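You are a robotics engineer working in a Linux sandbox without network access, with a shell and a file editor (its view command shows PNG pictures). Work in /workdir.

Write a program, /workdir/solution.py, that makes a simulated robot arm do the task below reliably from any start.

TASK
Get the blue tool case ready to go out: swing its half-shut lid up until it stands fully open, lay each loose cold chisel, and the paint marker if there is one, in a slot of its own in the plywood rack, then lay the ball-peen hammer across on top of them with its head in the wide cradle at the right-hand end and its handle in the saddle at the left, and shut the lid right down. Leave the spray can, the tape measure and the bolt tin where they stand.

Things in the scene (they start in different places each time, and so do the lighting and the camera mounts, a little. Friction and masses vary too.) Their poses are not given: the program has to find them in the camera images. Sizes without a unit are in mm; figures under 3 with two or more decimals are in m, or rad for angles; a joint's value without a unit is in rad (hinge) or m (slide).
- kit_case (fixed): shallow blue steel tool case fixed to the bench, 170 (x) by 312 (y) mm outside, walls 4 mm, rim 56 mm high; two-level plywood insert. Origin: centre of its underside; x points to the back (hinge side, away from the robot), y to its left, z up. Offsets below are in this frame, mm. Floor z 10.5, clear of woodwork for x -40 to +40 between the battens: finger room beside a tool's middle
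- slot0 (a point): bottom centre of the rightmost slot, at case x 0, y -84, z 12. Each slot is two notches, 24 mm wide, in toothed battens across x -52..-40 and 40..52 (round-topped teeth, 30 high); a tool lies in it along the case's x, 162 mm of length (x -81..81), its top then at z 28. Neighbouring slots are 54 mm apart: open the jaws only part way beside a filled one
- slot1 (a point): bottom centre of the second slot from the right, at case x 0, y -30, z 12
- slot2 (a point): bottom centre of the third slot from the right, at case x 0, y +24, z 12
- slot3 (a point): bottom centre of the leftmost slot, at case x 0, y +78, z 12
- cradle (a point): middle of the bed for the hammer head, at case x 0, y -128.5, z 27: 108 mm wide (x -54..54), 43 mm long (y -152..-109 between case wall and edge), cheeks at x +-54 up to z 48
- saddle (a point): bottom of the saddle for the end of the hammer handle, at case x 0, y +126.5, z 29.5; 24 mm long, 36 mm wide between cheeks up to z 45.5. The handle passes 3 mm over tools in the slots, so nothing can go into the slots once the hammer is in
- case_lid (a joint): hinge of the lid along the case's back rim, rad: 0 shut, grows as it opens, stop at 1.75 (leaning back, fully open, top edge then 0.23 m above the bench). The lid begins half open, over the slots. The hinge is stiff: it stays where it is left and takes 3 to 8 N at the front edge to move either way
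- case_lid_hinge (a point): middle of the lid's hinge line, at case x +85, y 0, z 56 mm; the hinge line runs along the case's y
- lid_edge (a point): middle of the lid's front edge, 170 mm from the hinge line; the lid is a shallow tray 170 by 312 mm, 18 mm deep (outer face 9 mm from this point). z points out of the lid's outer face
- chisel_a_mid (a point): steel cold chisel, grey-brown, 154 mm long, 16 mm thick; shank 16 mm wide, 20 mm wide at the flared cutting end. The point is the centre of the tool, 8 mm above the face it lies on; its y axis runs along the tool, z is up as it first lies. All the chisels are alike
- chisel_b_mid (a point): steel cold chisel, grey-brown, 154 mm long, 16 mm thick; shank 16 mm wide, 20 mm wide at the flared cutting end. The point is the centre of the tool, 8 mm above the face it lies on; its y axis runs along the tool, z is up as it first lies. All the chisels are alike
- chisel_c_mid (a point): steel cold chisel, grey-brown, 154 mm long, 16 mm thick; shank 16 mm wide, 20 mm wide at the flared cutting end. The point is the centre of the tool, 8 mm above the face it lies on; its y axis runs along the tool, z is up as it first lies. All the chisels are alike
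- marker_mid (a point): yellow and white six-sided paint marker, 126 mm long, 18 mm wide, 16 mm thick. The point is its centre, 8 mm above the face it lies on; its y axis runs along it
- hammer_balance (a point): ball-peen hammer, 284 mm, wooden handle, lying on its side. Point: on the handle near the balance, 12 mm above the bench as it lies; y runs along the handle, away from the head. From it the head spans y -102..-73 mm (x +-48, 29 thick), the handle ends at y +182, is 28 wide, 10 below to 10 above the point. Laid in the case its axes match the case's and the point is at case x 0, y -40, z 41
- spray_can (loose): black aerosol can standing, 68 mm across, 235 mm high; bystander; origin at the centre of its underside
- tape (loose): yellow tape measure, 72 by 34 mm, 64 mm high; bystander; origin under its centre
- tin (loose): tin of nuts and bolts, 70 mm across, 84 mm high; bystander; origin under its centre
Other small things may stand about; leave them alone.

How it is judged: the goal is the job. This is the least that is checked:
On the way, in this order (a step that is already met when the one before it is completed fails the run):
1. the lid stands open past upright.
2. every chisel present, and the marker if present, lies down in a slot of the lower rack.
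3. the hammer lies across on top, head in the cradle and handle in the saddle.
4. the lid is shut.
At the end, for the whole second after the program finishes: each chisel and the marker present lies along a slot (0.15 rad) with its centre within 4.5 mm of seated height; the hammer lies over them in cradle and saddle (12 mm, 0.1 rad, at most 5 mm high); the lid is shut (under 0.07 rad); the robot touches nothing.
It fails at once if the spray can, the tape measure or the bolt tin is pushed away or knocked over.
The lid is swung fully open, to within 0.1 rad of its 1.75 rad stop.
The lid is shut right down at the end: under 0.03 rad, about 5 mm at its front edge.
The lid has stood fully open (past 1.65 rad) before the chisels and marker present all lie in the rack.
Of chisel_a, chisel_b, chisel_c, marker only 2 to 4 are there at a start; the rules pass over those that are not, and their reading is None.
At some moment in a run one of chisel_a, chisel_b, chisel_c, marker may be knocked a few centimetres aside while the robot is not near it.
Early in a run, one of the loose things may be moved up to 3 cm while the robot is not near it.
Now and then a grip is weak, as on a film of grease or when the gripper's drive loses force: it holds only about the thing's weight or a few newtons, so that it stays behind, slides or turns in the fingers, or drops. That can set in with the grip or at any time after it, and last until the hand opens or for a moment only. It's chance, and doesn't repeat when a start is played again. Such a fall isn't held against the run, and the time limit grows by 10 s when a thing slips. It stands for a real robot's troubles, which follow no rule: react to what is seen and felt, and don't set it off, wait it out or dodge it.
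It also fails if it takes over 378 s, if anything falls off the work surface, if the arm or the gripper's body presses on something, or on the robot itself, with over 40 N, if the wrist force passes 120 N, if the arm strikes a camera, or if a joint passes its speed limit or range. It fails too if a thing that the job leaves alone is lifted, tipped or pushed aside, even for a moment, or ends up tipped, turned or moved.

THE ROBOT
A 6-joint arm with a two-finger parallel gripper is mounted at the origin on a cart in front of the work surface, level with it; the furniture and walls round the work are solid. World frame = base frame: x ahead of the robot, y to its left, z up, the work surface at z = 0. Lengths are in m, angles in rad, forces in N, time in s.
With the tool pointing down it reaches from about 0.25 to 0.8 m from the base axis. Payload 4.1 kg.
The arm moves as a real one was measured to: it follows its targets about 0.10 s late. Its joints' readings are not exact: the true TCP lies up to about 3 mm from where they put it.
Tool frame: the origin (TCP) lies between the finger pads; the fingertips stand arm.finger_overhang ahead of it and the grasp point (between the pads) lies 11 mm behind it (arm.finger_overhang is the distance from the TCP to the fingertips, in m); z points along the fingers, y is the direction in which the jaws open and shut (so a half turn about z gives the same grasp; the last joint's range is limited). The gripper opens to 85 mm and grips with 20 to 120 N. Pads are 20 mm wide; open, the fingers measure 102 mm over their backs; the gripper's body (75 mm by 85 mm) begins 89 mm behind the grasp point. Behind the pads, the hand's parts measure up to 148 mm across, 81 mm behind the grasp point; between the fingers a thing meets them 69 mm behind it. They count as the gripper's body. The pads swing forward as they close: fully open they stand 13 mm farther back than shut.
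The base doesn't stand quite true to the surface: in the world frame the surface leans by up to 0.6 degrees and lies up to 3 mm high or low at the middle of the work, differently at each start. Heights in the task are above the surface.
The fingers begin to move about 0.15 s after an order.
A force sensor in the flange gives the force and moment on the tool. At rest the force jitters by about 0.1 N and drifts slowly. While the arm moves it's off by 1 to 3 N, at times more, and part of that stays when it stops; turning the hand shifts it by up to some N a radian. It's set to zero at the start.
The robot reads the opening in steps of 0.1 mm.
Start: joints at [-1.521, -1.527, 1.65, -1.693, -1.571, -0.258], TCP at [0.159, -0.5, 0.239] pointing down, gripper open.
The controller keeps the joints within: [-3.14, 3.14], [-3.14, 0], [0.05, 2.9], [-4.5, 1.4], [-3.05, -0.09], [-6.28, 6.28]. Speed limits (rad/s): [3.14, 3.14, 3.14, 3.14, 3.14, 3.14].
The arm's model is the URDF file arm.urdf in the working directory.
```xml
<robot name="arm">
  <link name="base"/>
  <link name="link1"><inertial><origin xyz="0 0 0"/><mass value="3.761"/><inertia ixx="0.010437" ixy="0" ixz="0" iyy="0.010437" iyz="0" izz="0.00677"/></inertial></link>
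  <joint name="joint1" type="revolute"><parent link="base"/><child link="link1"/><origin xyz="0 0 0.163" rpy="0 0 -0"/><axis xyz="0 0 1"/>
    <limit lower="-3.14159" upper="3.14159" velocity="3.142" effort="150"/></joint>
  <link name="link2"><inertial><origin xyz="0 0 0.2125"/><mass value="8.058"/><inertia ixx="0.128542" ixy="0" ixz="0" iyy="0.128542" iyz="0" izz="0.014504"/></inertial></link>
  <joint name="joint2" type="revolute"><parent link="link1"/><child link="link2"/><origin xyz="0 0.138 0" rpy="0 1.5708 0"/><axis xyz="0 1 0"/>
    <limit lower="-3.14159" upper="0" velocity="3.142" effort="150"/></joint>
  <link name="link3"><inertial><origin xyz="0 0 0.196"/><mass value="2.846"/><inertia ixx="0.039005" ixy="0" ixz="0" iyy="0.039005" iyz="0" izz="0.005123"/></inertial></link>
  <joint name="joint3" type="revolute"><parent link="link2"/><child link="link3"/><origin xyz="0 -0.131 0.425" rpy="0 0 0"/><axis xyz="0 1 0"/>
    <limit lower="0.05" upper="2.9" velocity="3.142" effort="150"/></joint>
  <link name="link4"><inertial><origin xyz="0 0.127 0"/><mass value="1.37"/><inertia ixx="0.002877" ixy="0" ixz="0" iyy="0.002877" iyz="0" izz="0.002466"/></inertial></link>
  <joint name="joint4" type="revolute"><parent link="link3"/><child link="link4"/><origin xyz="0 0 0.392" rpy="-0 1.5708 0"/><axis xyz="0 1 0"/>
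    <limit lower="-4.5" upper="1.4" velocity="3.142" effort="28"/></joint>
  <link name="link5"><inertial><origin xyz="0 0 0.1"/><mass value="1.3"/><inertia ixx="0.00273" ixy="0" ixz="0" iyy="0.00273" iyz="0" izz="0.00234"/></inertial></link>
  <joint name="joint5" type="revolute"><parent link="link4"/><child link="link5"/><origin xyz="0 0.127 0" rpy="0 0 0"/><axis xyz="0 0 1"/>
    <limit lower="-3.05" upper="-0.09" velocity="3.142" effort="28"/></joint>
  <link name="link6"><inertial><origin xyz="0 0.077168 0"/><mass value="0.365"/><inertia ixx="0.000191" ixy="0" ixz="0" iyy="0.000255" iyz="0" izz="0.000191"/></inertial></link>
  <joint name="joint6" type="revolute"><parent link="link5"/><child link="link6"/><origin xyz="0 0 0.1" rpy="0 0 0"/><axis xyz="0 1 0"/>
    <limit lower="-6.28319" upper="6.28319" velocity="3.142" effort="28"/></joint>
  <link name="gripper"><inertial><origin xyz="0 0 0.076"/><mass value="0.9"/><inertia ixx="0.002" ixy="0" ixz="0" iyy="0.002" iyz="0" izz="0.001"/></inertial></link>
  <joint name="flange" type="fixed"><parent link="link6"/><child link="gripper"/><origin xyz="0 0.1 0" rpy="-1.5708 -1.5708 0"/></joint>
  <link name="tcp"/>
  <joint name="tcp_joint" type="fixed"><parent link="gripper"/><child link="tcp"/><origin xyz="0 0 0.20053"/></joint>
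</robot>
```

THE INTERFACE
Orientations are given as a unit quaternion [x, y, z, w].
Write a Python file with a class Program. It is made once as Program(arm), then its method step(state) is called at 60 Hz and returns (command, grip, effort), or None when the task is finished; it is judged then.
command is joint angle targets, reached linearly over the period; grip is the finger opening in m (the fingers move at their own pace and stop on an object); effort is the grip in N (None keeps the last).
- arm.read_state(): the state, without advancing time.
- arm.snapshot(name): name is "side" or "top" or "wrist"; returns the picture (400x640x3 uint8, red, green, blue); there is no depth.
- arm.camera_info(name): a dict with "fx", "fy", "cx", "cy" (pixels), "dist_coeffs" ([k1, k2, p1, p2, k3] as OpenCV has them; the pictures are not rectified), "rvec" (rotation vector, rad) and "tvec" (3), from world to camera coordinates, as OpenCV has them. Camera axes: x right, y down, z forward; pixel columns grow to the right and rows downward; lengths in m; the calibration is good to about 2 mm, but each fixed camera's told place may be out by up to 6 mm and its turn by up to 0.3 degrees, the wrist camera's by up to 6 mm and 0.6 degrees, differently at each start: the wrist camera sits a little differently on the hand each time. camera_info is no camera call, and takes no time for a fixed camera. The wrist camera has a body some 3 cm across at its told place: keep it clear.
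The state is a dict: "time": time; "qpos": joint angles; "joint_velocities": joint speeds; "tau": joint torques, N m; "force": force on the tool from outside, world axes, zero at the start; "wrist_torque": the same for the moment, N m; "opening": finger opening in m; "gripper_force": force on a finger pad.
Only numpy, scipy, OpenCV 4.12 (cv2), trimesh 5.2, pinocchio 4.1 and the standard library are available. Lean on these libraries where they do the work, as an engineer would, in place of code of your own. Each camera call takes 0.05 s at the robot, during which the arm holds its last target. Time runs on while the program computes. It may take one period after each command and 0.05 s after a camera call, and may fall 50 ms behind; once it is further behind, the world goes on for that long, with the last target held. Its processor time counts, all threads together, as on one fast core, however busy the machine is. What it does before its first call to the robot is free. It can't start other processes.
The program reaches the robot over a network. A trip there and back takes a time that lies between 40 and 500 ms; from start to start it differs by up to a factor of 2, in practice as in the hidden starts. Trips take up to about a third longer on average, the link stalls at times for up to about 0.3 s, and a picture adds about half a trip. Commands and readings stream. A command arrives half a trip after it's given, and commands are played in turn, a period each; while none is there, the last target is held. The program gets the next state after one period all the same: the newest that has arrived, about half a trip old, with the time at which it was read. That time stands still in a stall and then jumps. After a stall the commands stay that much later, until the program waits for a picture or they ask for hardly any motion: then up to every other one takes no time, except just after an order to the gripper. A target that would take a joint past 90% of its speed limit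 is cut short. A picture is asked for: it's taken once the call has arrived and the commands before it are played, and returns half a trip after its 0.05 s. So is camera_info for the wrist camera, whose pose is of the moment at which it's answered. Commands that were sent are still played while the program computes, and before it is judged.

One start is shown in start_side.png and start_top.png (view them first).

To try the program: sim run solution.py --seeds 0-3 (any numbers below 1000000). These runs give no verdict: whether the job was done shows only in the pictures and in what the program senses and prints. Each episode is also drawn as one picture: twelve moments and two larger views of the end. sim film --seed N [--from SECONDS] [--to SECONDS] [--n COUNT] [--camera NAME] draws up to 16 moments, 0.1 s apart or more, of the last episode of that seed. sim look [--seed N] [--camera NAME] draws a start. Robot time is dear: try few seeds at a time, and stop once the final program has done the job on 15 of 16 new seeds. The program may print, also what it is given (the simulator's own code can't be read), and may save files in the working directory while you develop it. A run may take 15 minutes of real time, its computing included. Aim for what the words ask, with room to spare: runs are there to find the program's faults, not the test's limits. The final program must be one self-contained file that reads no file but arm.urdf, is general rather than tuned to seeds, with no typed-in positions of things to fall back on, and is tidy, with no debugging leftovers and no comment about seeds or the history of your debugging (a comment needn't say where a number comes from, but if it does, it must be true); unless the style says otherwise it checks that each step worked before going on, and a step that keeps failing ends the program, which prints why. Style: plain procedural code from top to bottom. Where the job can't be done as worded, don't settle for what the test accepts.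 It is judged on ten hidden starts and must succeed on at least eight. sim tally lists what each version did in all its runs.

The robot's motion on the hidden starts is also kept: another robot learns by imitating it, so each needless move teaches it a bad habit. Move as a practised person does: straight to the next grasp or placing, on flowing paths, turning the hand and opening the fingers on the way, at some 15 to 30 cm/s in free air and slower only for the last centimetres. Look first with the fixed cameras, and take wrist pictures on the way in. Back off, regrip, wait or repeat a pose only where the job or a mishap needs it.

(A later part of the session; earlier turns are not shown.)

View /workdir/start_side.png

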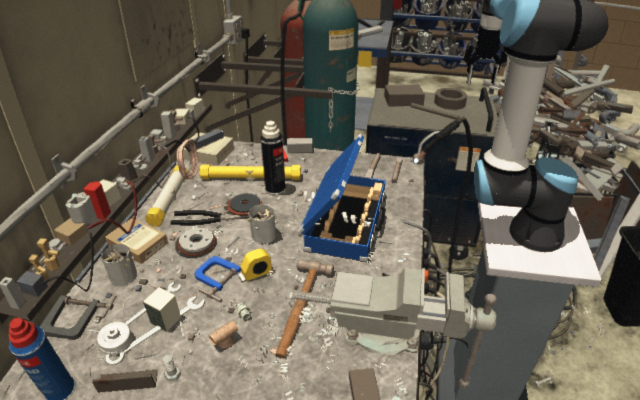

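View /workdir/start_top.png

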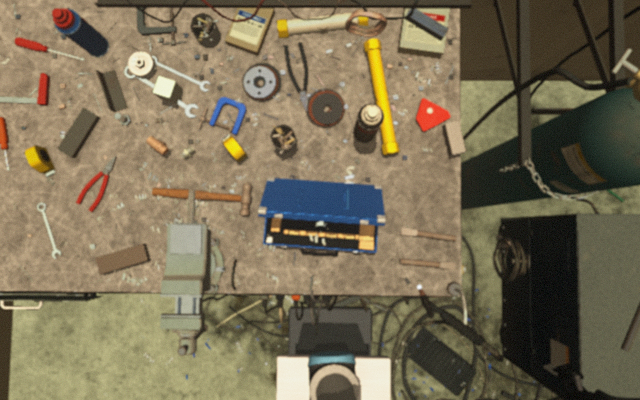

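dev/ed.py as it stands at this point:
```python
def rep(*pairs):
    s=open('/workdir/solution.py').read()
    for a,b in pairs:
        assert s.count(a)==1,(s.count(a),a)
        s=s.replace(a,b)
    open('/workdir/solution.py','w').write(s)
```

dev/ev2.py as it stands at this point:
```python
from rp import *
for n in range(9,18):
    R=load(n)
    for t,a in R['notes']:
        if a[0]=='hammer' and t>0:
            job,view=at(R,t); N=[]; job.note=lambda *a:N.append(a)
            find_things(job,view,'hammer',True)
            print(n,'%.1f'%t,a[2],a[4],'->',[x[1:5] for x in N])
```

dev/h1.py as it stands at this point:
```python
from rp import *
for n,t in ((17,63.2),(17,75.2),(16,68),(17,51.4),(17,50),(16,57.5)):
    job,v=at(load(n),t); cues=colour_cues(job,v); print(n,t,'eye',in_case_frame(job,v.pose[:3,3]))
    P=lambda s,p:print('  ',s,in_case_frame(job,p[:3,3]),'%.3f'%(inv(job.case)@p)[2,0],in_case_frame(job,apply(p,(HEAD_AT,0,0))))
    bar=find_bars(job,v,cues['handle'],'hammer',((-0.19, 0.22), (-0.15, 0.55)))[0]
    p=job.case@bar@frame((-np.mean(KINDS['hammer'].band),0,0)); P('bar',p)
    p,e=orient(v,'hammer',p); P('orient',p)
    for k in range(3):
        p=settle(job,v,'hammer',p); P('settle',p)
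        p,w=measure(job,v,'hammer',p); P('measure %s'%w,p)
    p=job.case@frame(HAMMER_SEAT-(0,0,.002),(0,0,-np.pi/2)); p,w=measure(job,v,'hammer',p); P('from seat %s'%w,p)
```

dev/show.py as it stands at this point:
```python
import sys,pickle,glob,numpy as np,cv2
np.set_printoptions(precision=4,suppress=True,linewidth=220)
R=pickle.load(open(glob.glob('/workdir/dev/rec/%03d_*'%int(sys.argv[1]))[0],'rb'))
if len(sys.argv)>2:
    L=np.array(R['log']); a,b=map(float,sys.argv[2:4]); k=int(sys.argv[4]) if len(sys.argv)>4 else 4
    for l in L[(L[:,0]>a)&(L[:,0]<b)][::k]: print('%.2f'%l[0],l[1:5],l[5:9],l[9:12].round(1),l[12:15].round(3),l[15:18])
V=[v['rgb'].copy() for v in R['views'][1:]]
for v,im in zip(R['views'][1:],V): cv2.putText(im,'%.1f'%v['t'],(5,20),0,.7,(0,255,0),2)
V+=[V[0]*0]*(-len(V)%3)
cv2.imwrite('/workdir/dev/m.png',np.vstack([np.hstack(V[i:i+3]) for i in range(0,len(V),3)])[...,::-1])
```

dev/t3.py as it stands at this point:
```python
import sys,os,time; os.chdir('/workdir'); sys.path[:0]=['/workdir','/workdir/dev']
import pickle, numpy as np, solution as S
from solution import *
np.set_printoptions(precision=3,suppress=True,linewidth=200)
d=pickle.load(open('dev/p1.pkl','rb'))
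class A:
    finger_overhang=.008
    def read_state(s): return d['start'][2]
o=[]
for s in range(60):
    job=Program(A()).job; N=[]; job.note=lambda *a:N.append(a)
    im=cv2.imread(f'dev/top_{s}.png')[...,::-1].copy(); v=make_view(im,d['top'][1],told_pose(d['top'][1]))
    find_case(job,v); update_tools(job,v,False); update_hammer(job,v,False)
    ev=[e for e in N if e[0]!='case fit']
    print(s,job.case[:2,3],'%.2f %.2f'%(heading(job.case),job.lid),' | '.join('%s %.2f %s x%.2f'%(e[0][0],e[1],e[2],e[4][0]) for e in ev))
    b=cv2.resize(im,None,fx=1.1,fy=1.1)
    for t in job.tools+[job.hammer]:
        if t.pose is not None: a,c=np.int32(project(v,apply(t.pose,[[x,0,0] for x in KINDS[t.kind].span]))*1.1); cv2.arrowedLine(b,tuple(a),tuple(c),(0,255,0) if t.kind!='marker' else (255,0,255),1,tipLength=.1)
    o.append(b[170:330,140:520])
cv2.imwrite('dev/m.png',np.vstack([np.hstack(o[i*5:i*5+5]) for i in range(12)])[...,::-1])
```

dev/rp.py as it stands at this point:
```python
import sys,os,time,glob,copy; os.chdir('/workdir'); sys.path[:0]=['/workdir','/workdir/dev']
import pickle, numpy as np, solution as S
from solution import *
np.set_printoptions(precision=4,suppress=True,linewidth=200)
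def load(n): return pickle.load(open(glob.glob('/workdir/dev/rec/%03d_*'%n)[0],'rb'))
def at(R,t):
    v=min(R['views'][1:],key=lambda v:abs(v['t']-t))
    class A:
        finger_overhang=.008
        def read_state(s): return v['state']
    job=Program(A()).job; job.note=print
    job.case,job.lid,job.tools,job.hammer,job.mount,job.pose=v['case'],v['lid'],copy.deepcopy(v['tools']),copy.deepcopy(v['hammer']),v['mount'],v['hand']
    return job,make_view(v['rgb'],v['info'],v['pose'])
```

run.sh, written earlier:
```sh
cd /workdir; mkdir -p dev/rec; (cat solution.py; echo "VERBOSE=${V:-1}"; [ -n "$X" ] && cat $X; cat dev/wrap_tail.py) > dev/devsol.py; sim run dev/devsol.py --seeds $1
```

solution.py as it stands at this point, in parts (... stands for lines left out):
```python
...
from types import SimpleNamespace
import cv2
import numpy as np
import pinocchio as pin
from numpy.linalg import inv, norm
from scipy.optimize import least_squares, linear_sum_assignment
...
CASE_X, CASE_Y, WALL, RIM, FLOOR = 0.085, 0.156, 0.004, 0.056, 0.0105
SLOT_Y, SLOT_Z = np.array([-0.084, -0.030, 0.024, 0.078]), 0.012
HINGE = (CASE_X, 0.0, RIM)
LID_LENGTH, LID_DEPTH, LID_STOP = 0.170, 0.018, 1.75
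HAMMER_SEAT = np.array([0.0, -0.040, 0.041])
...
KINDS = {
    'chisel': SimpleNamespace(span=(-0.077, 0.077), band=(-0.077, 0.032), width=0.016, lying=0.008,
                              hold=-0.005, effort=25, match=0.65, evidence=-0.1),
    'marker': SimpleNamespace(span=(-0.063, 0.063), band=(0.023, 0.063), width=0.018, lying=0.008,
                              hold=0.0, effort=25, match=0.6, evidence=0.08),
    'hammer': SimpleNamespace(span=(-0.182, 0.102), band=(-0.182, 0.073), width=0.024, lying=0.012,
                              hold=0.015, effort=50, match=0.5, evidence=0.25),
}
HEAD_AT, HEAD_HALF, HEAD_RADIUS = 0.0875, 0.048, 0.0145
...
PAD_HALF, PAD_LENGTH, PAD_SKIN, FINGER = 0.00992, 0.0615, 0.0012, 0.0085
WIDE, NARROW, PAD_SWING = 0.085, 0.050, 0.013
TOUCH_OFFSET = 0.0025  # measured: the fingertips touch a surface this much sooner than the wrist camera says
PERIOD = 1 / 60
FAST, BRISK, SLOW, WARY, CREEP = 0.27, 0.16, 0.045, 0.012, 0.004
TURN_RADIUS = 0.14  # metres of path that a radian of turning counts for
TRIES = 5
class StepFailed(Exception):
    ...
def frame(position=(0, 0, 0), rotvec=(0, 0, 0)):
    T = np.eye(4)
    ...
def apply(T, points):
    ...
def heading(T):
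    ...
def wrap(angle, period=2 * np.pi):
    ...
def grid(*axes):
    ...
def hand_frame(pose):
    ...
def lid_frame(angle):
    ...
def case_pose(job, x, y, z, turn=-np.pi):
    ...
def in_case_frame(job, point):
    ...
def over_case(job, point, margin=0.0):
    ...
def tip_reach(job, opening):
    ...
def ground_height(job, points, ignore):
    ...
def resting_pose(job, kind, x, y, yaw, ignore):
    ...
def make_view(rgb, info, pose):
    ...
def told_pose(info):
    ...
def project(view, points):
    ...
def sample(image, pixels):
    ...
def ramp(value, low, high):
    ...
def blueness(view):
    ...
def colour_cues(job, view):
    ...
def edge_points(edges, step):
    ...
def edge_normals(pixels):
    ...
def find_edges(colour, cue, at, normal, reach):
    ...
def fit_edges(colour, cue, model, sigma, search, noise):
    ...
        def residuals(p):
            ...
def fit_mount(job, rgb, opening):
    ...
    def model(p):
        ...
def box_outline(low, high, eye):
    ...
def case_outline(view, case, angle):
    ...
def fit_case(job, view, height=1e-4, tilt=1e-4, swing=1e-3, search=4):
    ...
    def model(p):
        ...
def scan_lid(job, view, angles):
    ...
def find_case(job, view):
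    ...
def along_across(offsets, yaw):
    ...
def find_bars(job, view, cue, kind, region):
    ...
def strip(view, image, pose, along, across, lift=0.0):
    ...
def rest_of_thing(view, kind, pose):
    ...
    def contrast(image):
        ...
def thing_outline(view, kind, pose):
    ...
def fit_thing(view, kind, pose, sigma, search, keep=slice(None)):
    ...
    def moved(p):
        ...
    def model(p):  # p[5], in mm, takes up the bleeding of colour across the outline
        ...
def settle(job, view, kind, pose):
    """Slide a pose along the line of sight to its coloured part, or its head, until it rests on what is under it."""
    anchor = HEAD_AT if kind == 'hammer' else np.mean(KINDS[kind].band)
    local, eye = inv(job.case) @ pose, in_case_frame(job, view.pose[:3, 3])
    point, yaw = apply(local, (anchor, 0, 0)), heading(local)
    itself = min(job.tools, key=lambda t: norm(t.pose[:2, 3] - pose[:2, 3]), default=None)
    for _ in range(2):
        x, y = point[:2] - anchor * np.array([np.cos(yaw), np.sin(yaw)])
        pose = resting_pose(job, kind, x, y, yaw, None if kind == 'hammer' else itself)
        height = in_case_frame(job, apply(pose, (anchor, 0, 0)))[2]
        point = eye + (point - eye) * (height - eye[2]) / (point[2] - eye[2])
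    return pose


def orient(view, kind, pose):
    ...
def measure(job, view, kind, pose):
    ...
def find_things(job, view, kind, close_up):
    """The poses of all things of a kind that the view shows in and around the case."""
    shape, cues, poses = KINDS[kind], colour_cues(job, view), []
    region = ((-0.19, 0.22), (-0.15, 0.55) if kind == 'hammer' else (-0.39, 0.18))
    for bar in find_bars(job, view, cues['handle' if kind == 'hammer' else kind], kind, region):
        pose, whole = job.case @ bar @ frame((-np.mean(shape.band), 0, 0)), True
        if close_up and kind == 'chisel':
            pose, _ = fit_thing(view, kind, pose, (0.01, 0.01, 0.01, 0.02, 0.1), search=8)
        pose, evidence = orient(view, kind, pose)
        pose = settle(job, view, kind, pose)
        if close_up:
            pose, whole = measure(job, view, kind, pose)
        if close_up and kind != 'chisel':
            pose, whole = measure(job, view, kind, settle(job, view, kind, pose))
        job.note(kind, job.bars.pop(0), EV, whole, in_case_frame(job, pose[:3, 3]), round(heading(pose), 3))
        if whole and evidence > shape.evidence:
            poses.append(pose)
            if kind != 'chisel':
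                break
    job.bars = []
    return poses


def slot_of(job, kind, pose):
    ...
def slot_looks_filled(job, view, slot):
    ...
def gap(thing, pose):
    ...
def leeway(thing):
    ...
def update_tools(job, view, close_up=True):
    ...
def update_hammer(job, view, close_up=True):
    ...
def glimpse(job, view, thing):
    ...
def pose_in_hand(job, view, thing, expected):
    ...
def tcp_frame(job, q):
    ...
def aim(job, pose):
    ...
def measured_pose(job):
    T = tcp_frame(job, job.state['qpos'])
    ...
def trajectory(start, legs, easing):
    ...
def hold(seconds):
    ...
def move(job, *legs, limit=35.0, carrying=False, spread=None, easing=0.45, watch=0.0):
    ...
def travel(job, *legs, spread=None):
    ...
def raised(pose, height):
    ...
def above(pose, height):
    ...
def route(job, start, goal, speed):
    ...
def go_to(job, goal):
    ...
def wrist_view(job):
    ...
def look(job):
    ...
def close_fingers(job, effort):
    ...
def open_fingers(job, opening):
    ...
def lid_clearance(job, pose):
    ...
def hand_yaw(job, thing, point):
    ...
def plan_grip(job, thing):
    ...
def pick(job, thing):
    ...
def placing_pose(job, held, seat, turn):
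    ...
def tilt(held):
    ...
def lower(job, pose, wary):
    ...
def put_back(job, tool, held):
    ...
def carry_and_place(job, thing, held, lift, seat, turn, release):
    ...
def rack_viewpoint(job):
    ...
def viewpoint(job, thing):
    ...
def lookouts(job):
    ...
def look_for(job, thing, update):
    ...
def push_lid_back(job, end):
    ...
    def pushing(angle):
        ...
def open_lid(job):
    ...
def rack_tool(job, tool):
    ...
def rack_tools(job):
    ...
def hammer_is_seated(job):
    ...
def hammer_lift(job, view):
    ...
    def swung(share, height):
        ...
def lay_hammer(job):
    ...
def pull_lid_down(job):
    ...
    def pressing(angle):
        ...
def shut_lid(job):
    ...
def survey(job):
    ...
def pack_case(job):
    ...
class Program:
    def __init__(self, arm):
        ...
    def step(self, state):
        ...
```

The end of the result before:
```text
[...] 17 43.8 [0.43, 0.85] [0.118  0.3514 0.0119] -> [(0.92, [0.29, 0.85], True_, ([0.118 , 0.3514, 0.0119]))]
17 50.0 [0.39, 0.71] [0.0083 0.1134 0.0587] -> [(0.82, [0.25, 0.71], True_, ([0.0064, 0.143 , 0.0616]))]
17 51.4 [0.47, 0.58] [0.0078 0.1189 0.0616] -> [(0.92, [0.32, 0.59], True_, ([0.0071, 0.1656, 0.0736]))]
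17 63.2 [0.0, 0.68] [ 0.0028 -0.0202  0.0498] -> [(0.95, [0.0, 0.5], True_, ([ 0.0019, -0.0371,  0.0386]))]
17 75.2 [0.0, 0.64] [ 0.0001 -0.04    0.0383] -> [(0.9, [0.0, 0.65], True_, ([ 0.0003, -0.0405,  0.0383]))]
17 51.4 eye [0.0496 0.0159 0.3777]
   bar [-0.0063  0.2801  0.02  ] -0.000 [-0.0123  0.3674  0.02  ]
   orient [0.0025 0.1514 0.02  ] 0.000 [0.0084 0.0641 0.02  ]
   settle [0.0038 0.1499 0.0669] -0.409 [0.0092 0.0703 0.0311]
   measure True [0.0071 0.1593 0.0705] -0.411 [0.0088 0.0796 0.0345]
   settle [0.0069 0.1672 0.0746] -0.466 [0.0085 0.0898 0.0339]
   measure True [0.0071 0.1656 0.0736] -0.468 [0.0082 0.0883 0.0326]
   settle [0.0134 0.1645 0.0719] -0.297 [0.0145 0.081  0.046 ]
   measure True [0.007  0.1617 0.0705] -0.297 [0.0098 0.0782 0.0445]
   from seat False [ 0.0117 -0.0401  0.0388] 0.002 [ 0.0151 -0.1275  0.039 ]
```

```bash
cd /workdir/dev; cat > e13.py <<'E'
from ed import rep
rep(("""        point = eye + (point - eye) * (height - eye[2]) / (point[2] - eye[2])
    return pose
""","""        point = eye + (point - eye) * (height - eye[2]) / (point[2] - eye[2])
    return frame(apply(job.case, point) - apply(pose, (anchor, 0, 0))) @ pose
"""))
E
python e13.py; python ev2.py | sed 's/array//;s/np.//' | grep "^14\|^1[67]"; python h1.py | sed -n '/51.4/,/from/p'; cd ..; sed 's/SALT=0/SALT=3/' dev/d1.py > dev/d2.py;  X=dev/d2.py bash dev/run.sh 10-12 | grep -v " 0.0 \|case fit"
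```

```text
14 45.4 [0.37, 0.86] [0.1177 0.3512 0.0119] -> [(0.92, [0.26, 0.86], True_, ([0.1177, 0.3512, 0.0119]))]
14 51.5 [0.12, 0.55] [0.0088 0.0819 0.053 ] -> [(0.69, [0.1, 0.55], True_, ([0.006 , 0.1425, 0.0665]))]
14 53.4 [0.02, 0.81] [0.0065 0.1164 0.0603] -> [(0.91, [0.0, 0.8], True_, ([0.0078, 0.139 , 0.0659]))]
14 55.3 [0.09, 0.58] [0.0086 0.0826 0.053 ] -> [(0.68, [0.07, 0.55], True_, ([0.0052, 0.1437, 0.0651]))]
14 57.5 [0.19, 0.03] [0.0003 0.2671 0.0379] -> [(0.95, [0.19, 0.0], True_, ([0.0082, 0.2976, 0.035 ]))]
16 47.6 [0.01, 0.87] [0.0591 0.3461 0.0118] -> [(0.9, [0.01, 0.87], True_, ([0.0591, 0.3461, 0.0118]))]
16 55.3 [0.01, 0.69] [0.0085 0.2268 0.0521] -> [(0.91, [0.01, 0.7], True_, ([0.009 , 0.2263, 0.0521]))]
16 57.5 [0.01, 0.58] [0.0111 0.2308 0.0494] -> [(1.0, [0.01, 0.58], True_, ([0.0111, 0.2307, 0.0497]))]
16 68.0 [0.11, 0.87] [ 0.0009 -0.0421  0.0376] -> [(0.95, [0.01, 0.85], True_, ([ 0.001 , -0.0421,  0.0375]))]
17 43.8 [0.43, 0.85] [0.118  0.3514 0.0119] -> [(0.92, [0.29, 0.85], True_, ([0.118 , 0.3514, 0.0119]))]
17 50.0 [0.39, 0.71] [0.0083 0.1134 0.0587] -> [(0.82, [0.25, 0.71], True_, ([0.0066, 0.1421, 0.0635]))]
17 51.4 [0.47, 0.58] [0.0078 0.1189 0.0616] -> [(0.92, [0.32, 0.59], True_, ([0.0077, 0.1389, 0.064 ]))]
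17 63.2 [0.0, 0.68] [ 0.0028 -0.0202  0.0498] -> [(0.95, [0.0, 0.5], True_, ([ 0.0019, -0.0371,  0.0386]))]
17 75.2 [0.0, 0.64] [ 0.0001 -0.04    0.0383] -> [(0.9, [0.0, 0.65], True_, ([ 0.0003, -0.0405,  0.0383]))]
17 51.4 eye [0.0496 0.0159 0.3777]
   bar [-0.0063  0.2801  0.02  ] -0.000 [-0.0123  0.3674  0.02  ]
   orient [0.0025 0.1514 0.02  ] 0.000 [0.0084 0.0641 0.02  ]
   settle [0.0043 0.1423 0.0669] -0.409 [0.0097 0.0627 0.0311]
   measure True [0.0077 0.1387 0.0637] -0.418 [0.0091 0.0592 0.0271]
   settle [0.0081 0.1391 0.0653] -0.397 [0.0095 0.0588 0.0306]
   measure True [0.0077 0.1389 0.064 ] -0.406 [0.0091 0.0589 0.0285]
   settle [0.0079 0.139  0.0653] -0.397 [0.0094 0.0587 0.0306]
   measure True [0.0077 0.1389 0.0641] -0.406 [0.0091 0.0589 0.0286]
   from seat False [ 0.0117 -0.0401  0.0388] 0.002 [ 0.0151 -0.1275  0.039 ]
seed 10: ran (73.78 s, 1.79 s of it while the program computed)
  peaks (forces smoothed over 0.04 s; joint_speed as a share of its limit): {'wrist_N': 36.63, 'joint_speed': 0.52}
  printed:
    7.5 lid 1.7370220399633003 [ 0.5276  0.0308 -0.0008] [-0.0006  0.0033 -0.0842]
    9.8 chisel 0.91 [-0.64, 0.39] True [ 0.1565 -0.2981  0.0081] -1.56
    9.8 marker 0.93 [0.0, 0.4] True [ 0.081  -0.3018  0.008 ] -1.623
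    11.1 pick marker [ 0.5829 -0.2767  0.012  -1.6229] 0.05 None False
    12.8 place marker [ 0.5662 -0.26    0.0972 -1.6888] dropped False
    The marker was dropped on the way; looking for it again.
    13.8 chisel 0.88 [-0.57, 0.39] True [ 0.1567 -0.2982  0.008 ] -1.56
    13.8 marker 0.93 [0.0, 0.4] True [ 0.0816 -0.3017  0.008 ] -1.627
    15.2 pick marker [ 0.5836 -0.2767  0.012  -1.6267] 0.05 None False
    18.4 in hand marker [ 0. -0.] 0.9999999999999999 1.0 [-0.0004 -0.0001  0.    ] [ 0.      0.0067 -0.    ]
    19.8 place marker [ 0.5248  0.0019  0.0248 -3.2276] None False
    23.2 chisel 0.91 [0.03, 0.39] True [ 0.2018 -0.302   0.0081] -1.399
    24.3 chisel 0.94 [-0.0, 0.32] True [ 0.2016 -0.3021  0.0082] -1.398
    25.7 pick chisel [ 0.7018 -0.2816  0.0121 -1.3981] 0.05 None False
    27.9 INJECT chisel -0.188
    28.9 place chisel [ 0.5343  0.0452  0.0961 -3.1697] dropped False
    The chisel was dropped on the way; looking for it again.
    30.2 chisel 0.95 [0.07, -0.1] True [-0.0227 -0.1065  0.0457] -2.539
    30.2 marker 0.99 [0.4, 0.0] True [ 0.0007 -0.0306  0.02  ] 3.051
    34.1 pick chisel [ 0.5006 -0.0702  0.0489 -2.5391] 0.05 None True
    35.5 place chisel [ 0.5112 -0.0304  0.096  -2.7581] dropped True
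    The chisel was dropped on the way; looking for it again.
    36.8 chisel 0.95 [-0.03, 0.07] True [-0.0217 -0.1066  0.0457] -2.516
    36.8 marker 0.98 [0.4, 0.0] True [ 0.0005 -0.0305  0.02  ] 3.052
    40.7 pick chisel [ 0.5016 -0.0702  0.0488 -2.5164] 0.05 None True
    43.0 in hand chisel [0.  0.1] 0.9749791383743286 1.0 [-0.0001  0.0002 -0.0003] [-0.      0.1004 -0.    ]
    47.5 place chisel [ 0.5349  0.0558  0.0281 -3.227 ] None True
    49.5 chisel 0.89 [0.45, -1.02] True [-0.0008  0.0245  0.0198] 3.062
    49.5 marker 0.98 [0.4, 0.0] True [ 0.0005 -0.0306  0.0199] 3.051
    52.1 hammer 0.89 [0.02, 0.88] True [0.054  0.3167 0.0119] -1.621
    52.1 hammer seat [ 0.054   0.3567 -0.0291] 0.03454985307829794 -0.0010757784128439534
    53.4 pick hammer [ 0.6081  0.3272  0.012  -1.6208] 0.05 None False
    54.0 hidden 0.5367228473935808
    55.3 INJECT hammer 0.291
    56.2 place hammer [ 0.5455  0.1362  0.1207 -1.6888] dropped False
    The hammer was dropped on the way; looking for it again.
    57.4 hammer 1.0 [0.02, 0.65] True [0.0208 0.2617 0.0119] -1.601
    58.9 hammer 0.99 [0.02, 0.88] True [0.0213 0.261  0.0118] -1.603
    58.9 hammer seat [ 0.0213  0.301  -0.0292] 0.05110155500387448 -0.000801018190629429
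    60.2 pick hammer [ 0.5725  0.2755  0.0121 -1.6032] 0.05 None False
    60.8 hidden 0.10369827917643956
    63.7 in hand hammer [ 0. -0.] 0.6057701110839843 1.0 [-0.0009 -0.0008 -0.0011] [-0.     -0.0032 -0.001 ]
    65.0 place hammer [ 0.5236 -0.024   0.0432 -1.6534] None False
    66.9 hammer 0.97 [0.01, 0.71] True [ 0.0006 -0.0417  0.0382] -1.652
    66.9 hammer seat [ 0.0006 -0.0017 -0.0028] 0.002377830009875126 -0.0012603097218419203
    71.4 shut blocked -0.00023037626154208402
    Packed 2 tools and the hammer, and shut the lid.
    dev/rec/020_3598.pkl
seed 11: ran (88.27 s, 2.09 s of it while the program computed)
  peaks (forces smoothed over 0.04 s; joint_speed as a share of its limit): {'wrist_N': 25.99, 'joint_speed': 0.58}
  printed:
    7.5 lid 1.7352812920933707 [ 0.5245  0.0345 -0.0058] [-0.0061 -0.0094 -0.0897]
    9.6 chisel 0.93 [-0.3, 0.37] True [ 0.1672 -0.2963  0.0081] -1.409
    9.6 chisel 0.91 [-0.79, 0.36] True [ 0.0757 -0.296   0.0081] -1.779
    9.6 marker 0.93 [0.0, 0.4] True [ 0.0074 -0.3039  0.008 ] -1.686
    11.0 pick marker [ 0.5046 -0.2688  0.0089 -1.6857] 0.05 None False
    12.9 INJECT marker -0.147
    13.8 place marker [ 0.5217  0.0055  0.0912 -3.2352] dropped False
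    The marker was dropped on the way; looking for it again.
    15.0 chisel 0.94 [-0.5, 0.0] False [ 0.1719 -0.2972  0.008 ] -1.408
    15.0 chisel 0.84 [-0.18, 0.0] False [ 0.0801 -0.2961  0.008 ] -1.782
    15.0 marker 0.99 [0.38, 0.0] True [ 0.0096 -0.0956  0.0287] -2.955
    18.8 pick marker [ 0.502  -0.0652  0.0325 -2.9551] 0.03 None True
    20.6 in hand marker [ 0.002 -0.   ] 0.9954831085205077 1.0 [ 0.0016 -0.0005 -0.    ] [-0.      0.0122  0.    ]
    25.1 place marker [ 0.4981  0.0073  0.0202 -3.2312] None True
    28.0 chisel 0.97 [-0.0, 0.38] True [ 0.0763 -0.2973  0.0082] -1.778
    28.0 chisel 0.91 [0.06, 0.39] True [ 0.1681 -0.2981  0.0079] -1.407
    29.4 pick chisel [ 0.5743 -0.2625  0.01   -1.7783] 0.05 None False
    31.0 INJECT chisel -0.203
    31.8 place chisel [ 0.5273 -0.0065  0.0899 -2.9307] dropped False
    The chisel was dropped on the way; looking for it again.
    33.0 chisel 0.94 [-0.58, 0.0] False [ 0.1719 -0.2971  0.008 ] -1.406
    33.0 chisel 0.92 [0.09, 0.27] True [ 0.0232 -0.266   0.0081] -0.743
    33.0 marker 0.98 [0.28, 0.0] True [ 0.0146 -0.0264  0.0199] 3.049
    35.7 chisel 0.93 [0.09, 0.37] True [ 0.0192 -0.2661  0.0082] -0.738
    35.7 chisel 0.68 [0.05, 0.0] False [ 0.1531 -0.2412  0.008 ] 1.74
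    37.1 pick chisel [ 0.5159 -0.2283  0.0092 -0.7379] 0.05 None False
    40.5 in hand chisel [ 0. -0.] 0.994719624519348 1.0 [-0.0006 -0.0005  0.0002] [-0.     -0.0089 -0.    ]
    41.9 place chisel [ 0.5306  0.0589  0.0199 -3.2349] None False
    45.4 chisel 0.92 [0.03, 0.41] True [ 0.1692 -0.2982  0.0081] -1.407
    46.7 pick chisel [ 0.664  -0.272   0.0111 -1.4071] 0.05 None False
    48.6 INJECT chisel -0.213
    49.5 place chisel [ 0.5285 -0.0089  0.0889 -2.6483] dropped False
    The chisel was dropped on the way; looking for it again.
    50.7 chisel 0.92 [0.33, -0.96] True [0.0005 0.0242 0.0198] 3.039
    50.7 chisel 0.87 [0.28, 0.02] True [ 0.0157 -0.26    0.0082] -2.888
    50.7 marker 0.98 [0.3, 0.0] True [ 0.0146 -0.026   0.0199] 3.054
    52.7 chisel 0.95 [0.35, -0.0] True [ 0.0129 -0.2602  0.0082] -2.885
    54.0 pick chisel [ 0.5183 -0.2239  0.0094 -2.8845] 0.05 None False
    57.2 in hand chisel [ 0. -0.] 0.9860737919807433 1.0 [ 0.0005 -0.0005  0.0001] [-0.     -0.0041 -0.    ]
    58.5 place chisel [ 0.5371  0.1127  0.0196 -3.232 ] None False
    60.5 chisel 0.92 [0.38, -0.03] True [0.0009 0.0783 0.0192] 3.054
    60.5 chisel 0.92 [0.25, -0.88] True [0.0006 0.0241 0.02  ] 3.044
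    60.5 marker 0.98 [0.31, 0.0] True [ 0.0145 -0.0265  0.0198] 3.048
    63.0 hammer 0.88 [0.01, 0.88] True [0.0615 0.3217 0.0118] -1.514
    63.0 hammer seat [ 0.0615  0.3617 -0.0292] 0.14621124289279042 -0.0012032843423958831
    64.3 pick hammer [ 0.6153  0.3348  0.0059 -1.5141] 0.05 None False
    64.9 hidden 0.5259817242622375
    66.5 INJECT hammer 0.233
    67.4 place hammer [ 0.5319  0.0721  0.1034 -1.6501] dropped False
    The hammer was dropped on the way; looking for it again.
    68.6 hammer 0.7 [0.1, 0.74] True [0.0014 0.2614 0.012 ] -1.641
    70.1 hammer 0.92 [0.02, 0.58] True [0.0071 0.2308 0.0497] -1.624
    71.1 hammer 0.93 [0.04, 0.74] True [0.0066 0.2313 0.0482] -1.625
    71.1 hammer seat [0.0066 0.2713 0.0072] 0.03888796276303186 0.1962826895814771
    72.3 pick hammer [ 0.5509  0.2502  0.045  -1.6248] 0.05 None False
    72.8 hidden 0.09440231323242186
    75.4 in hand hammer [ 0. -0.] 0.6695883870124816 0.9821428571428571 [-0.0013 -0.0006 -0.001 ] [-0.     -0.0063 -0.0008]
    79.7 place hammer [ 0.5184 -0.0207  0.0378 -1.6586] None True
    81.6 hammer 0.91 [0.0, 0.8] True [ 0.0003 -0.0417  0.0372] -1.662
    81.6 hammer seat [ 0.0003 -0.0017 -0.0038] -0.002129202308664091 -0.01089174706756355
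    85.9 shut blocked 4.0673468446258965e-05
    Packed 3 tools and the hammer, and shut the lid.
    dev/rec/019_3599.pkl
seed 12: ran (27.57 s, 1.22 s of it while the program computed)
  peaks (forces smoothed over 0.04 s; joint_speed as a share of its limit): {'wrist_N': 4.33, 'joint_speed': 0.54}
  printed:
    8.0 lid 1.7383007144446512 [ 0.518   0.0363 -0.0018] [-0.008  -0.0105 -0.0677]
    10.5 chisel 0.94 [-0.01, 0.39] True [ 0.1696 -0.3019  0.0081] -1.362
    10.5 marker 0.95 [0.0, 0.4] True [ 0.0795 -0.3053  0.008 ] -1.478
    11.8 pick marker [ 0.5765 -0.2736  0.0142 -1.4776] 0.05 None False
    14.2 INJECT marker -0.086
    15.2 place marker [ 0.5157  0.0065  0.0953 -3.2093] dropped False
    The marker was dropped on the way; looking for it again.
    16.5 chisel 0.88 [-0.57, 0.0] False [ 0.1733 -0.3017  0.008 ] -1.364
    16.5 marker 0.99 [0.4, 0.0] True [ 0.0073 -0.0266  0.0202] 3.071
    21.4 marker 0.96 [0.4, -0.63] True [ 0.0044 -0.0281  0.0202] 3.063
    23.6 marker 0.99 [0.39, -0.65] True [ 0.0076 -0.0267  0.02  ] 3.069
    Giving up: cannot find the chisel.
    dev/rec/018_3603.pkl
seed 10 drawn, picture: /workdir/pics/film_24_10.png
seed 11 drawn, picture: /workdir/pics/film_24_11.png
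seed 12 drawn, picture: /workdir/pics/film_24_12.png
3 run
```

```bash
cd /workdir/dev; python show.py 20 11.4 12.6 5 | cut -c1-200; python show.py 20 34.2 35.4 5 | cut -c1-200; python show.py 18; cd ..; sim look --seed 12 --camera top
```

View /workdir/dev/m.png

```text
11.43 [ 0.5829 -0.2767  0.012  -1.6229] [ 0.5829 -0.2767  0.0122 -1.6229] [-0.1  0.4  0.3] [-0.01  -0.003 -0.014] [0.     0.0501 0.    ]
11.52 [ 0.5829 -0.2767  0.012  -1.6229] [ 0.5829 -0.2767  0.0121 -1.6229] [-0.1  0.3  0. ] [-0.006 -0.013 -0.005] [0.     0.0501 0.    ]
11.59 [ 0.5829 -0.2767  0.012  -1.6229] [ 0.5829 -0.2767  0.012  -1.6229] [0.  0.6 0.2] [ 0.001 -0.003 -0.008] [0.     0.0501 0.    ]
11.69 [ 0.5829 -0.2767  0.012  -1.6229] [ 0.5829 -0.2767  0.012  -1.6229] [-0.1  0.6  0.1] [-0.008 -0.014 -0.014] [0.     0.0475 0.    ]
11.76 [ 0.5829 -0.2767  0.012  -1.6229] [ 0.5829 -0.2767  0.012  -1.6229] [0.  0.3 0.1] [ 0.     0.003 -0.011] [0.     0.0378 0.    ]
11.85 [ 0.5829 -0.2767  0.012  -1.6229] [ 0.5829 -0.2767  0.012  -1.6229] [-0.2  0.2  0.1] [-0.008 -0.001 -0.018] [0.     0.0241 0.    ]
11.93 [ 0.5829 -0.2767  0.012  -1.6229] [ 0.583  -0.2768  0.0122 -1.6229] [-0.   0.6  0.6] [-0.017 -0.032 -0.015] [ 0.      0.0144 26.6862]
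12.01 [ 0.5829 -0.2767  0.012  -1.6229] [ 0.583  -0.2768  0.0122 -1.6229] [0.3 0.8 1.7] [ 0.004 -0.045 -0.013] [ 0.      0.0144 26.7934]
12.09 [ 0.5829 -0.2767  0.0128 -1.6229] [ 0.583  -0.2768  0.0122 -1.6229] [0.3 0.4 1.1] [-0.041 -0.062 -0.019] [ 0.      0.0144 26.7891]
12.18 [ 0.5829 -0.2767  0.0164 -1.6229] [ 0.5829 -0.2767  0.0121 -1.6229] [-0.2  0.4 -0.6] [-0.005 -0.006 -0.005] [0.     0.0172 2.1817]
12.25 [ 0.5829 -0.2767  0.0262 -1.6229] [ 0.5829 -0.2767  0.012  -1.6229] [-0.2  0.6  0.2] [-0.017 -0.017 -0.013] [0.     0.0175 0.4339]
12.34 [ 0.5829 -0.2767  0.0429 -1.6229] [ 0.5828 -0.2767  0.0122 -1.6229] [ 0.1  0.2 -0.4] [-0.007 -0.016 -0.017] [0.     0.0175 0.3822]
12.43 [ 0.5823 -0.2761  0.0632 -1.6252] [ 0.5828 -0.2767  0.0139 -1.6229] [-0.   0.1 -0.3] [-0.001 -0.005 -0.016] [0.     0.0174 0.7882]
12.53 [ 0.5786 -0.2724  0.08   -1.6398] [ 0.5827 -0.2766  0.0204 -1.6229] [-0.6  0.2 -1.3] [-0.053 -0.02  -0.008] [0.     0.0131 0.1053]
12.59 [ 0.5714 -0.2652  0.0903 -1.6684] [ 0.5826 -0.2766  0.03   -1.6229] [ 0.2  0.4 -1.4] [-0.021 -0.011 -0.014] [0.     0.0007 0.    ]
34.22 [ 0.5006 -0.0702  0.0489 -2.5391] [ 0.5006 -0.0702  0.0496 -2.5391] [1.  1.1 0.8] [-0.001  0.026 -0.047] [0.     0.0501 0.    ]
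34.30 [ 0.5006 -0.0702  0.0489 -2.5391] [ 0.5006 -0.0702  0.0491 -2.5391] [1.  0.8 0.8] [ 0.005  0.013 -0.045] [0.     0.0501 0.    ]
34.38 [ 0.5006 -0.0702  0.0489 -2.5391] [ 0.5006 -0.0702  0.0489 -2.5391] [1.4 0.8 0.5] [ 0.004  0.025 -0.042] [0.     0.0501 0.    ]
34.47 [ 0.5006 -0.0702  0.0489 -2.5391] [ 0.5006 -0.0702  0.0489 -2.5391] [1.6 1.  0.4] [ 0.015  0.009 -0.04 ] [0.     0.0486 0.    ]
34.56 [ 0.5006 -0.0702  0.0489 -2.5391] [ 0.5007 -0.0702  0.0489 -2.5391] [1.4 0.8 0.5] [ 0.002  0.022 -0.042] [0.     0.0353 0.    ]
34.63 [ 0.5006 -0.0702  0.0489 -2.5391] [ 0.5006 -0.0702  0.0489 -2.5391] [1.6 0.9 0.5] [ 0.012  0.02  -0.054] [0.     0.0241 0.    ]
34.73 [ 0.5006 -0.0702  0.0489 -2.5391] [ 0.5006 -0.0701  0.0489 -2.5391] [0.7 2.  2.3] [ 0.319  0.273 -0.081] [ 0.      0.0141 26.4807]
34.80 [ 0.5006 -0.0702  0.0489 -2.5391] [ 0.5006 -0.0701  0.049  -2.5391] [0.8 1.9 2.3] [ 0.294  0.282 -0.08 ] [ 0.      0.0141 26.4643]
34.88 [ 0.5006 -0.0702  0.0497 -2.5391] [ 0.5007 -0.0702  0.049  -2.539 ] [1.6 1.7 2.2] [ 0.325 -0.036  0.044] [ 0.      0.0141 23.8568]
34.98 [ 0.5006 -0.0702  0.0533 -2.5391] [ 0.5008 -0.0702  0.0491 -2.539 ] [2.6 1.3 0.9] [ 0.067 -0.261  0.043] [ 0.      0.0153 11.295 ]
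35.06 [ 0.5007 -0.07    0.0628 -2.5401] [ 0.5008 -0.0702  0.0491 -2.539 ] [2.5 0.9 0.5] [ 0.02  -0.256  0.043] [ 0.      0.0154 10.1099]
35.14 [ 0.5014 -0.0675  0.0764 -2.5539] [ 0.5006 -0.0702  0.0501 -2.539 ] [ 1.2  0.6 -0.7] [-0.037 -0.084  0.028] [0.     0.0154 9.4382]
35.21 [ 0.5035 -0.0594  0.0875 -2.5984] [ 0.5006 -0.0702  0.0526 -2.5391] [ 1.9  0.1 -0.3] [-0.164 -0.203  0.002] [ 0.      0.0149 11.4896]
35.29 [ 0.5072 -0.0455  0.0925 -2.6749] [ 0.5007 -0.07    0.0595 -2.54  ] [ 5.4 -0.7  3.7] [-0.666 -1.121 -0.009] [0.     0.0079 4.1992]
35.38 [ 0.5101 -0.0345  0.095  -2.7354] [ 0.5011 -0.0683  0.0717 -2.5505] [ 1.2  1.2 -0.9] [-0.135  0.048 -0.027] [0. 0. 0.]
picture: /workdir/pics/look_80.png
```

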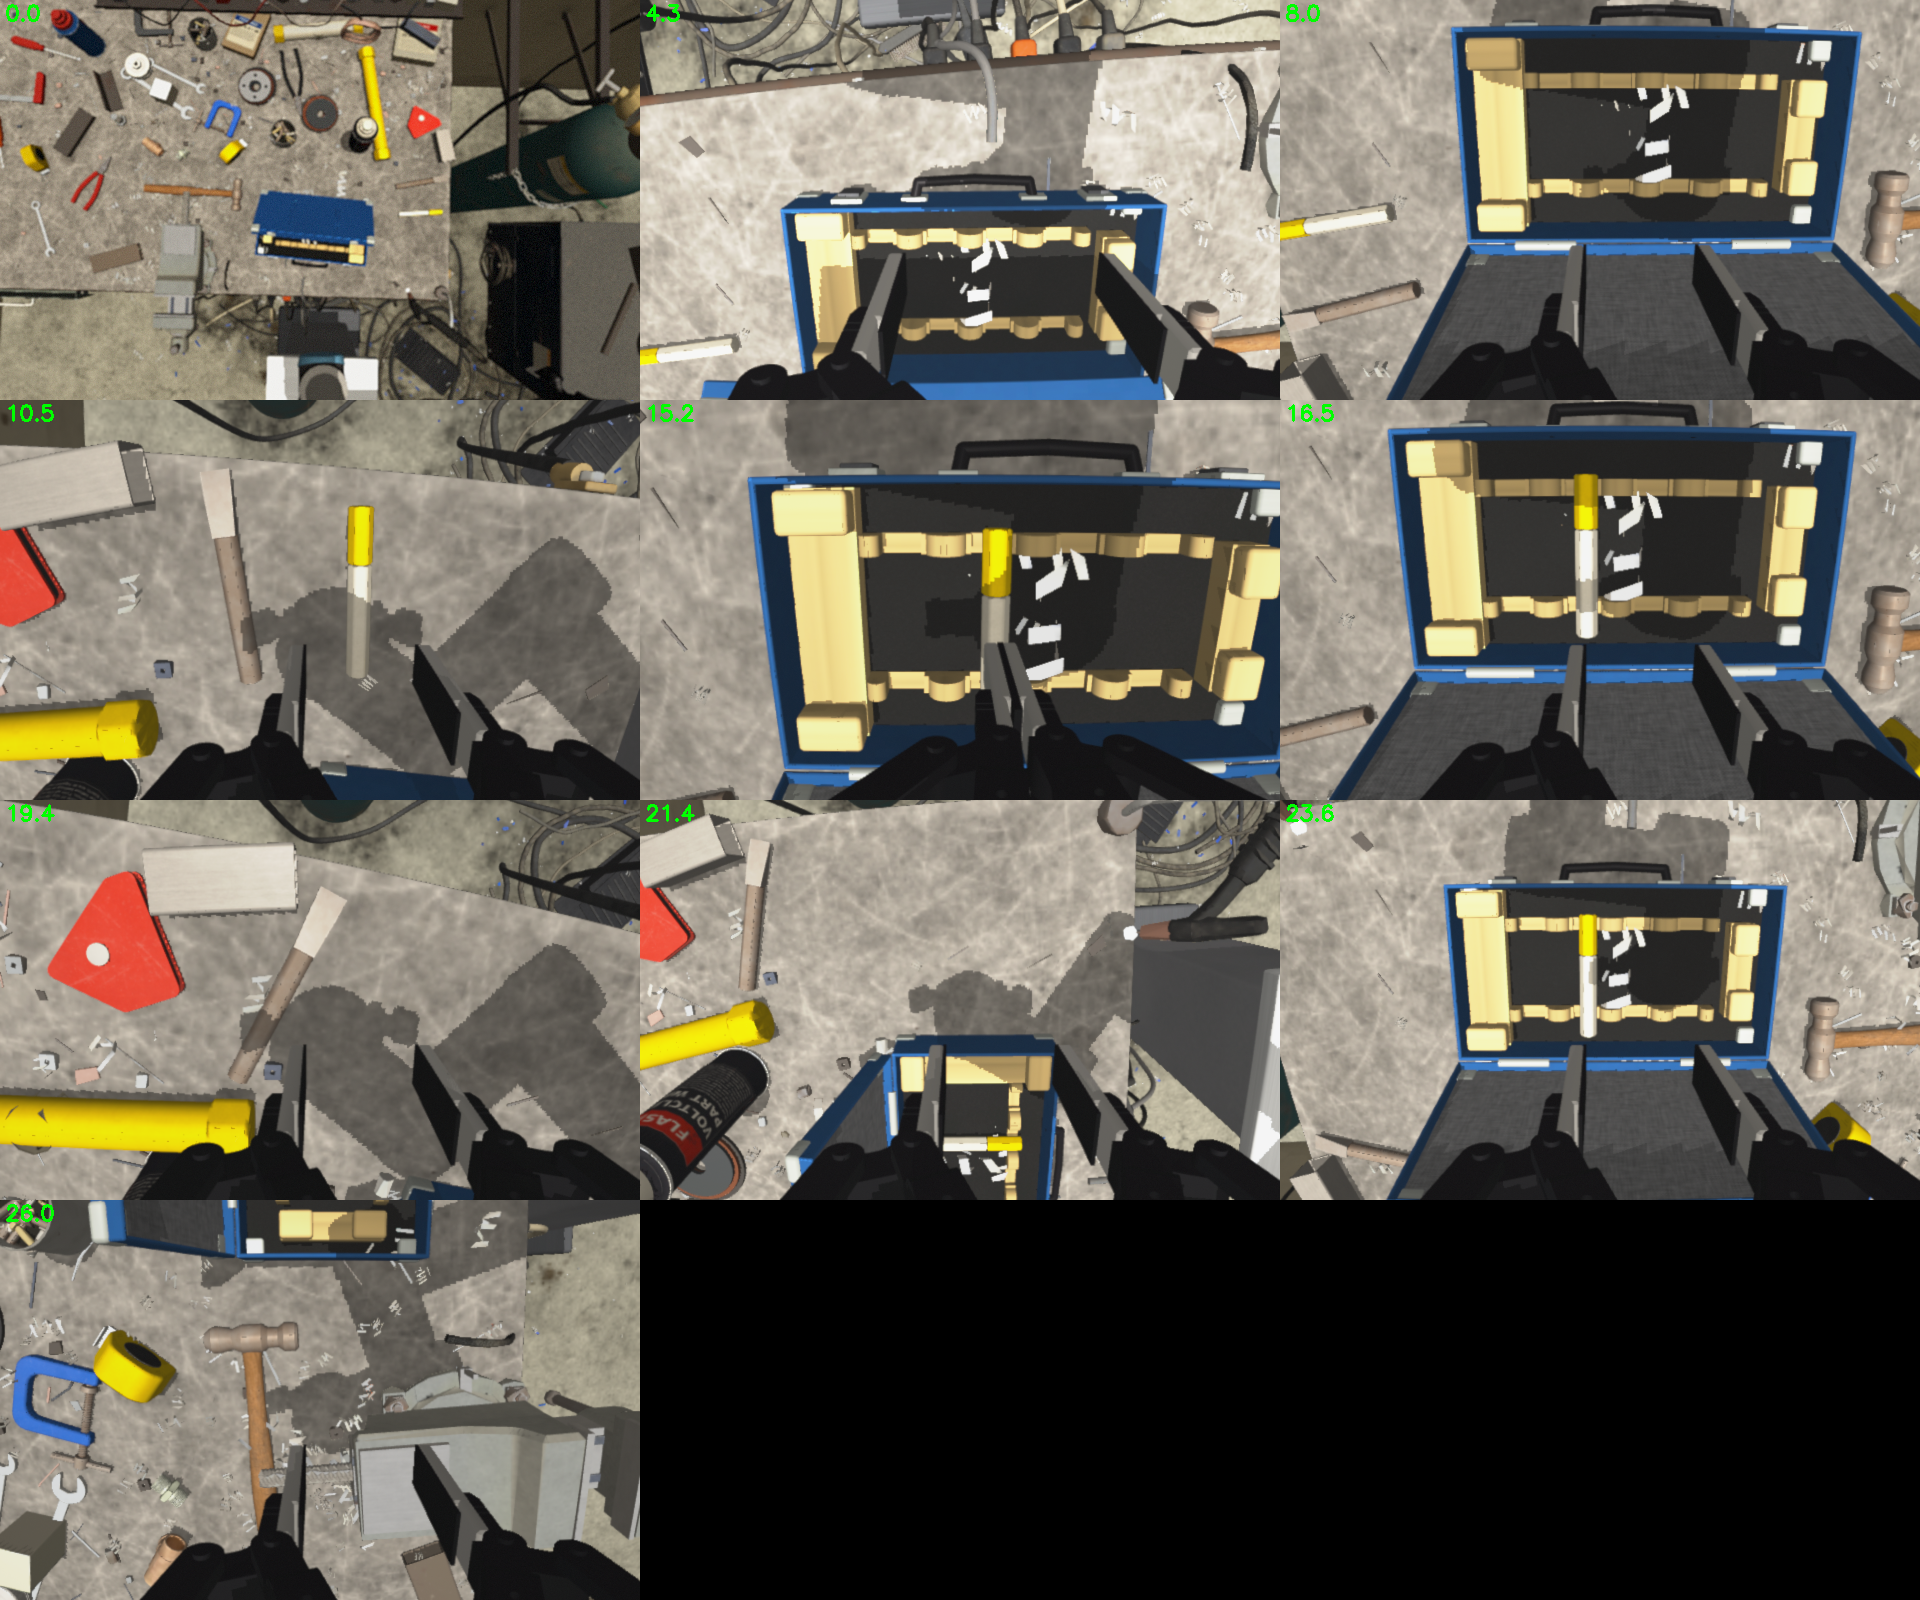

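```bash
cd /workdir/dev; cat > e14.py <<'E'
from ed import rep
rep(("""    region = ((-0.19, 0.22), (-0.15, 0.55) if kind == 'hammer' else (-0.39, 0.18))
""","""    region = ((-0.21, 0.3), (-0.15, 0.58) if kind == 'hammer' else (-0.42, 0.18))
"""))
E
python e14.py; cp t3b.txt t3a.txt; python t3.py > t3b.txt; python - <<'E'
a=open('/workdir/dev/t3a.txt').readlines(); b=open('/workdir/dev/t3b.txt').readlines()
for x,y in zip(a,b):
    if x.count('|')!=y.count('|'): print(y,end='')
E
cat > ev3.py <<'E'
from rp import *
import time
for n in range(9,21):
    R=load(n)
    for v in R['views'][2:]:
        if v['case'] is None: continue
        job,view=at(R,v['t']); N=[]; job.note=lambda *a:N.append(a)
        for k in ('chisel','marker','hammer'): find_things(job,view,k,True)
        for a in N:
            p=a[4]
            if max(a[2])>KINDS[a[0]].evidence and (p[0]>0.2 or p[0]<-0.17 or p[1]<-0.35 or p[1]>0.42): print(n,'%.1f'%v['t'],*a)
E
python ev3.py
```

```text
8 [0.538 0.024] -0.04 0.92 c 0.94 [0.06, 0.12] x-0.09 | c 0.93 [0.15, -0.51] x0.15 | m 0.68 [-0.18, -0.43] x0.33 | h 0.95 [0.1, 0.9] x0.06
16 [0.555 0.026] -0.10 1.02 c 0.91 [-0.05, 0.28] x0.08 | c 0.88 [0.22, -0.21] x-0.09 | m 0.65 [-0.22, -0.5] x0.34 | h 0.99 [0.03, 0.84] x0.04
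27 [0.539 0.06 ] -0.10 1.03 c 0.97 [-0.21, 0.27] x0.09 | c 0.95 [0.29, -0.64] x0.17 | c 0.92 [-0.01, 0.36] x0.01 | m 0.64 [-0.12, -0.41] x0.33 | h 0.97 [0.03, 0.91] x0.07
34 [0.531 0.049] 0.07 0.90 c 0.95 [-0.01, 0.27] x0.06 | c 0.91 [0.21, -0.04] x0.14 | m 0.62 [-0.12, -0.25] x0.31 | h 0.89 [0.15, 0.88] x0.12
36 [0.513 0.029] 0.09 0.84 c 0.95 [0.0, 0.31] x-0.04 | c 0.92 [0.29, -0.07] x0.12 | m 0.70 [-0.17, -0.44] x0.33 | h 0.96 [0.06, 0.89] x0.11
38 [0.52 0.01] 0.04 1.11 c 0.94 [-0.0, 0.32] x-0.04 | c 0.94 [-0.49, 0.29] x0.05 | c 0.91 [0.24, -0.03] x-0.13 | m 0.70 [-0.49, -0.41] x0.26 | h 0.99 [0.05, 0.88] x0.10
18 19.4 chisel 0.93 [-0.74, 0.23] True [ 0.2259 -0.2892  0.0081] -1.852
18 21.4 chisel 0.96 [-0.72, 0.26] True [ 0.2267 -0.2888  0.008 ] -1.852
18 23.6 chisel 0.65 [-0.29, 0.13] False [ 0.2256 -0.3101  0.008 ] -1.854
20 23.2 chisel 0.91 [0.03, 0.39] True [ 0.2018 -0.302   0.0081] -1.399
20 23.2 marker 0.67 [0.0, 0.1] False [ 0.2642 -0.1633  0.008 ] 0.183
20 24.3 chisel 0.93 [-0.0, 0.32] True [ 0.2016 -0.3021  0.0082] -1.398
```

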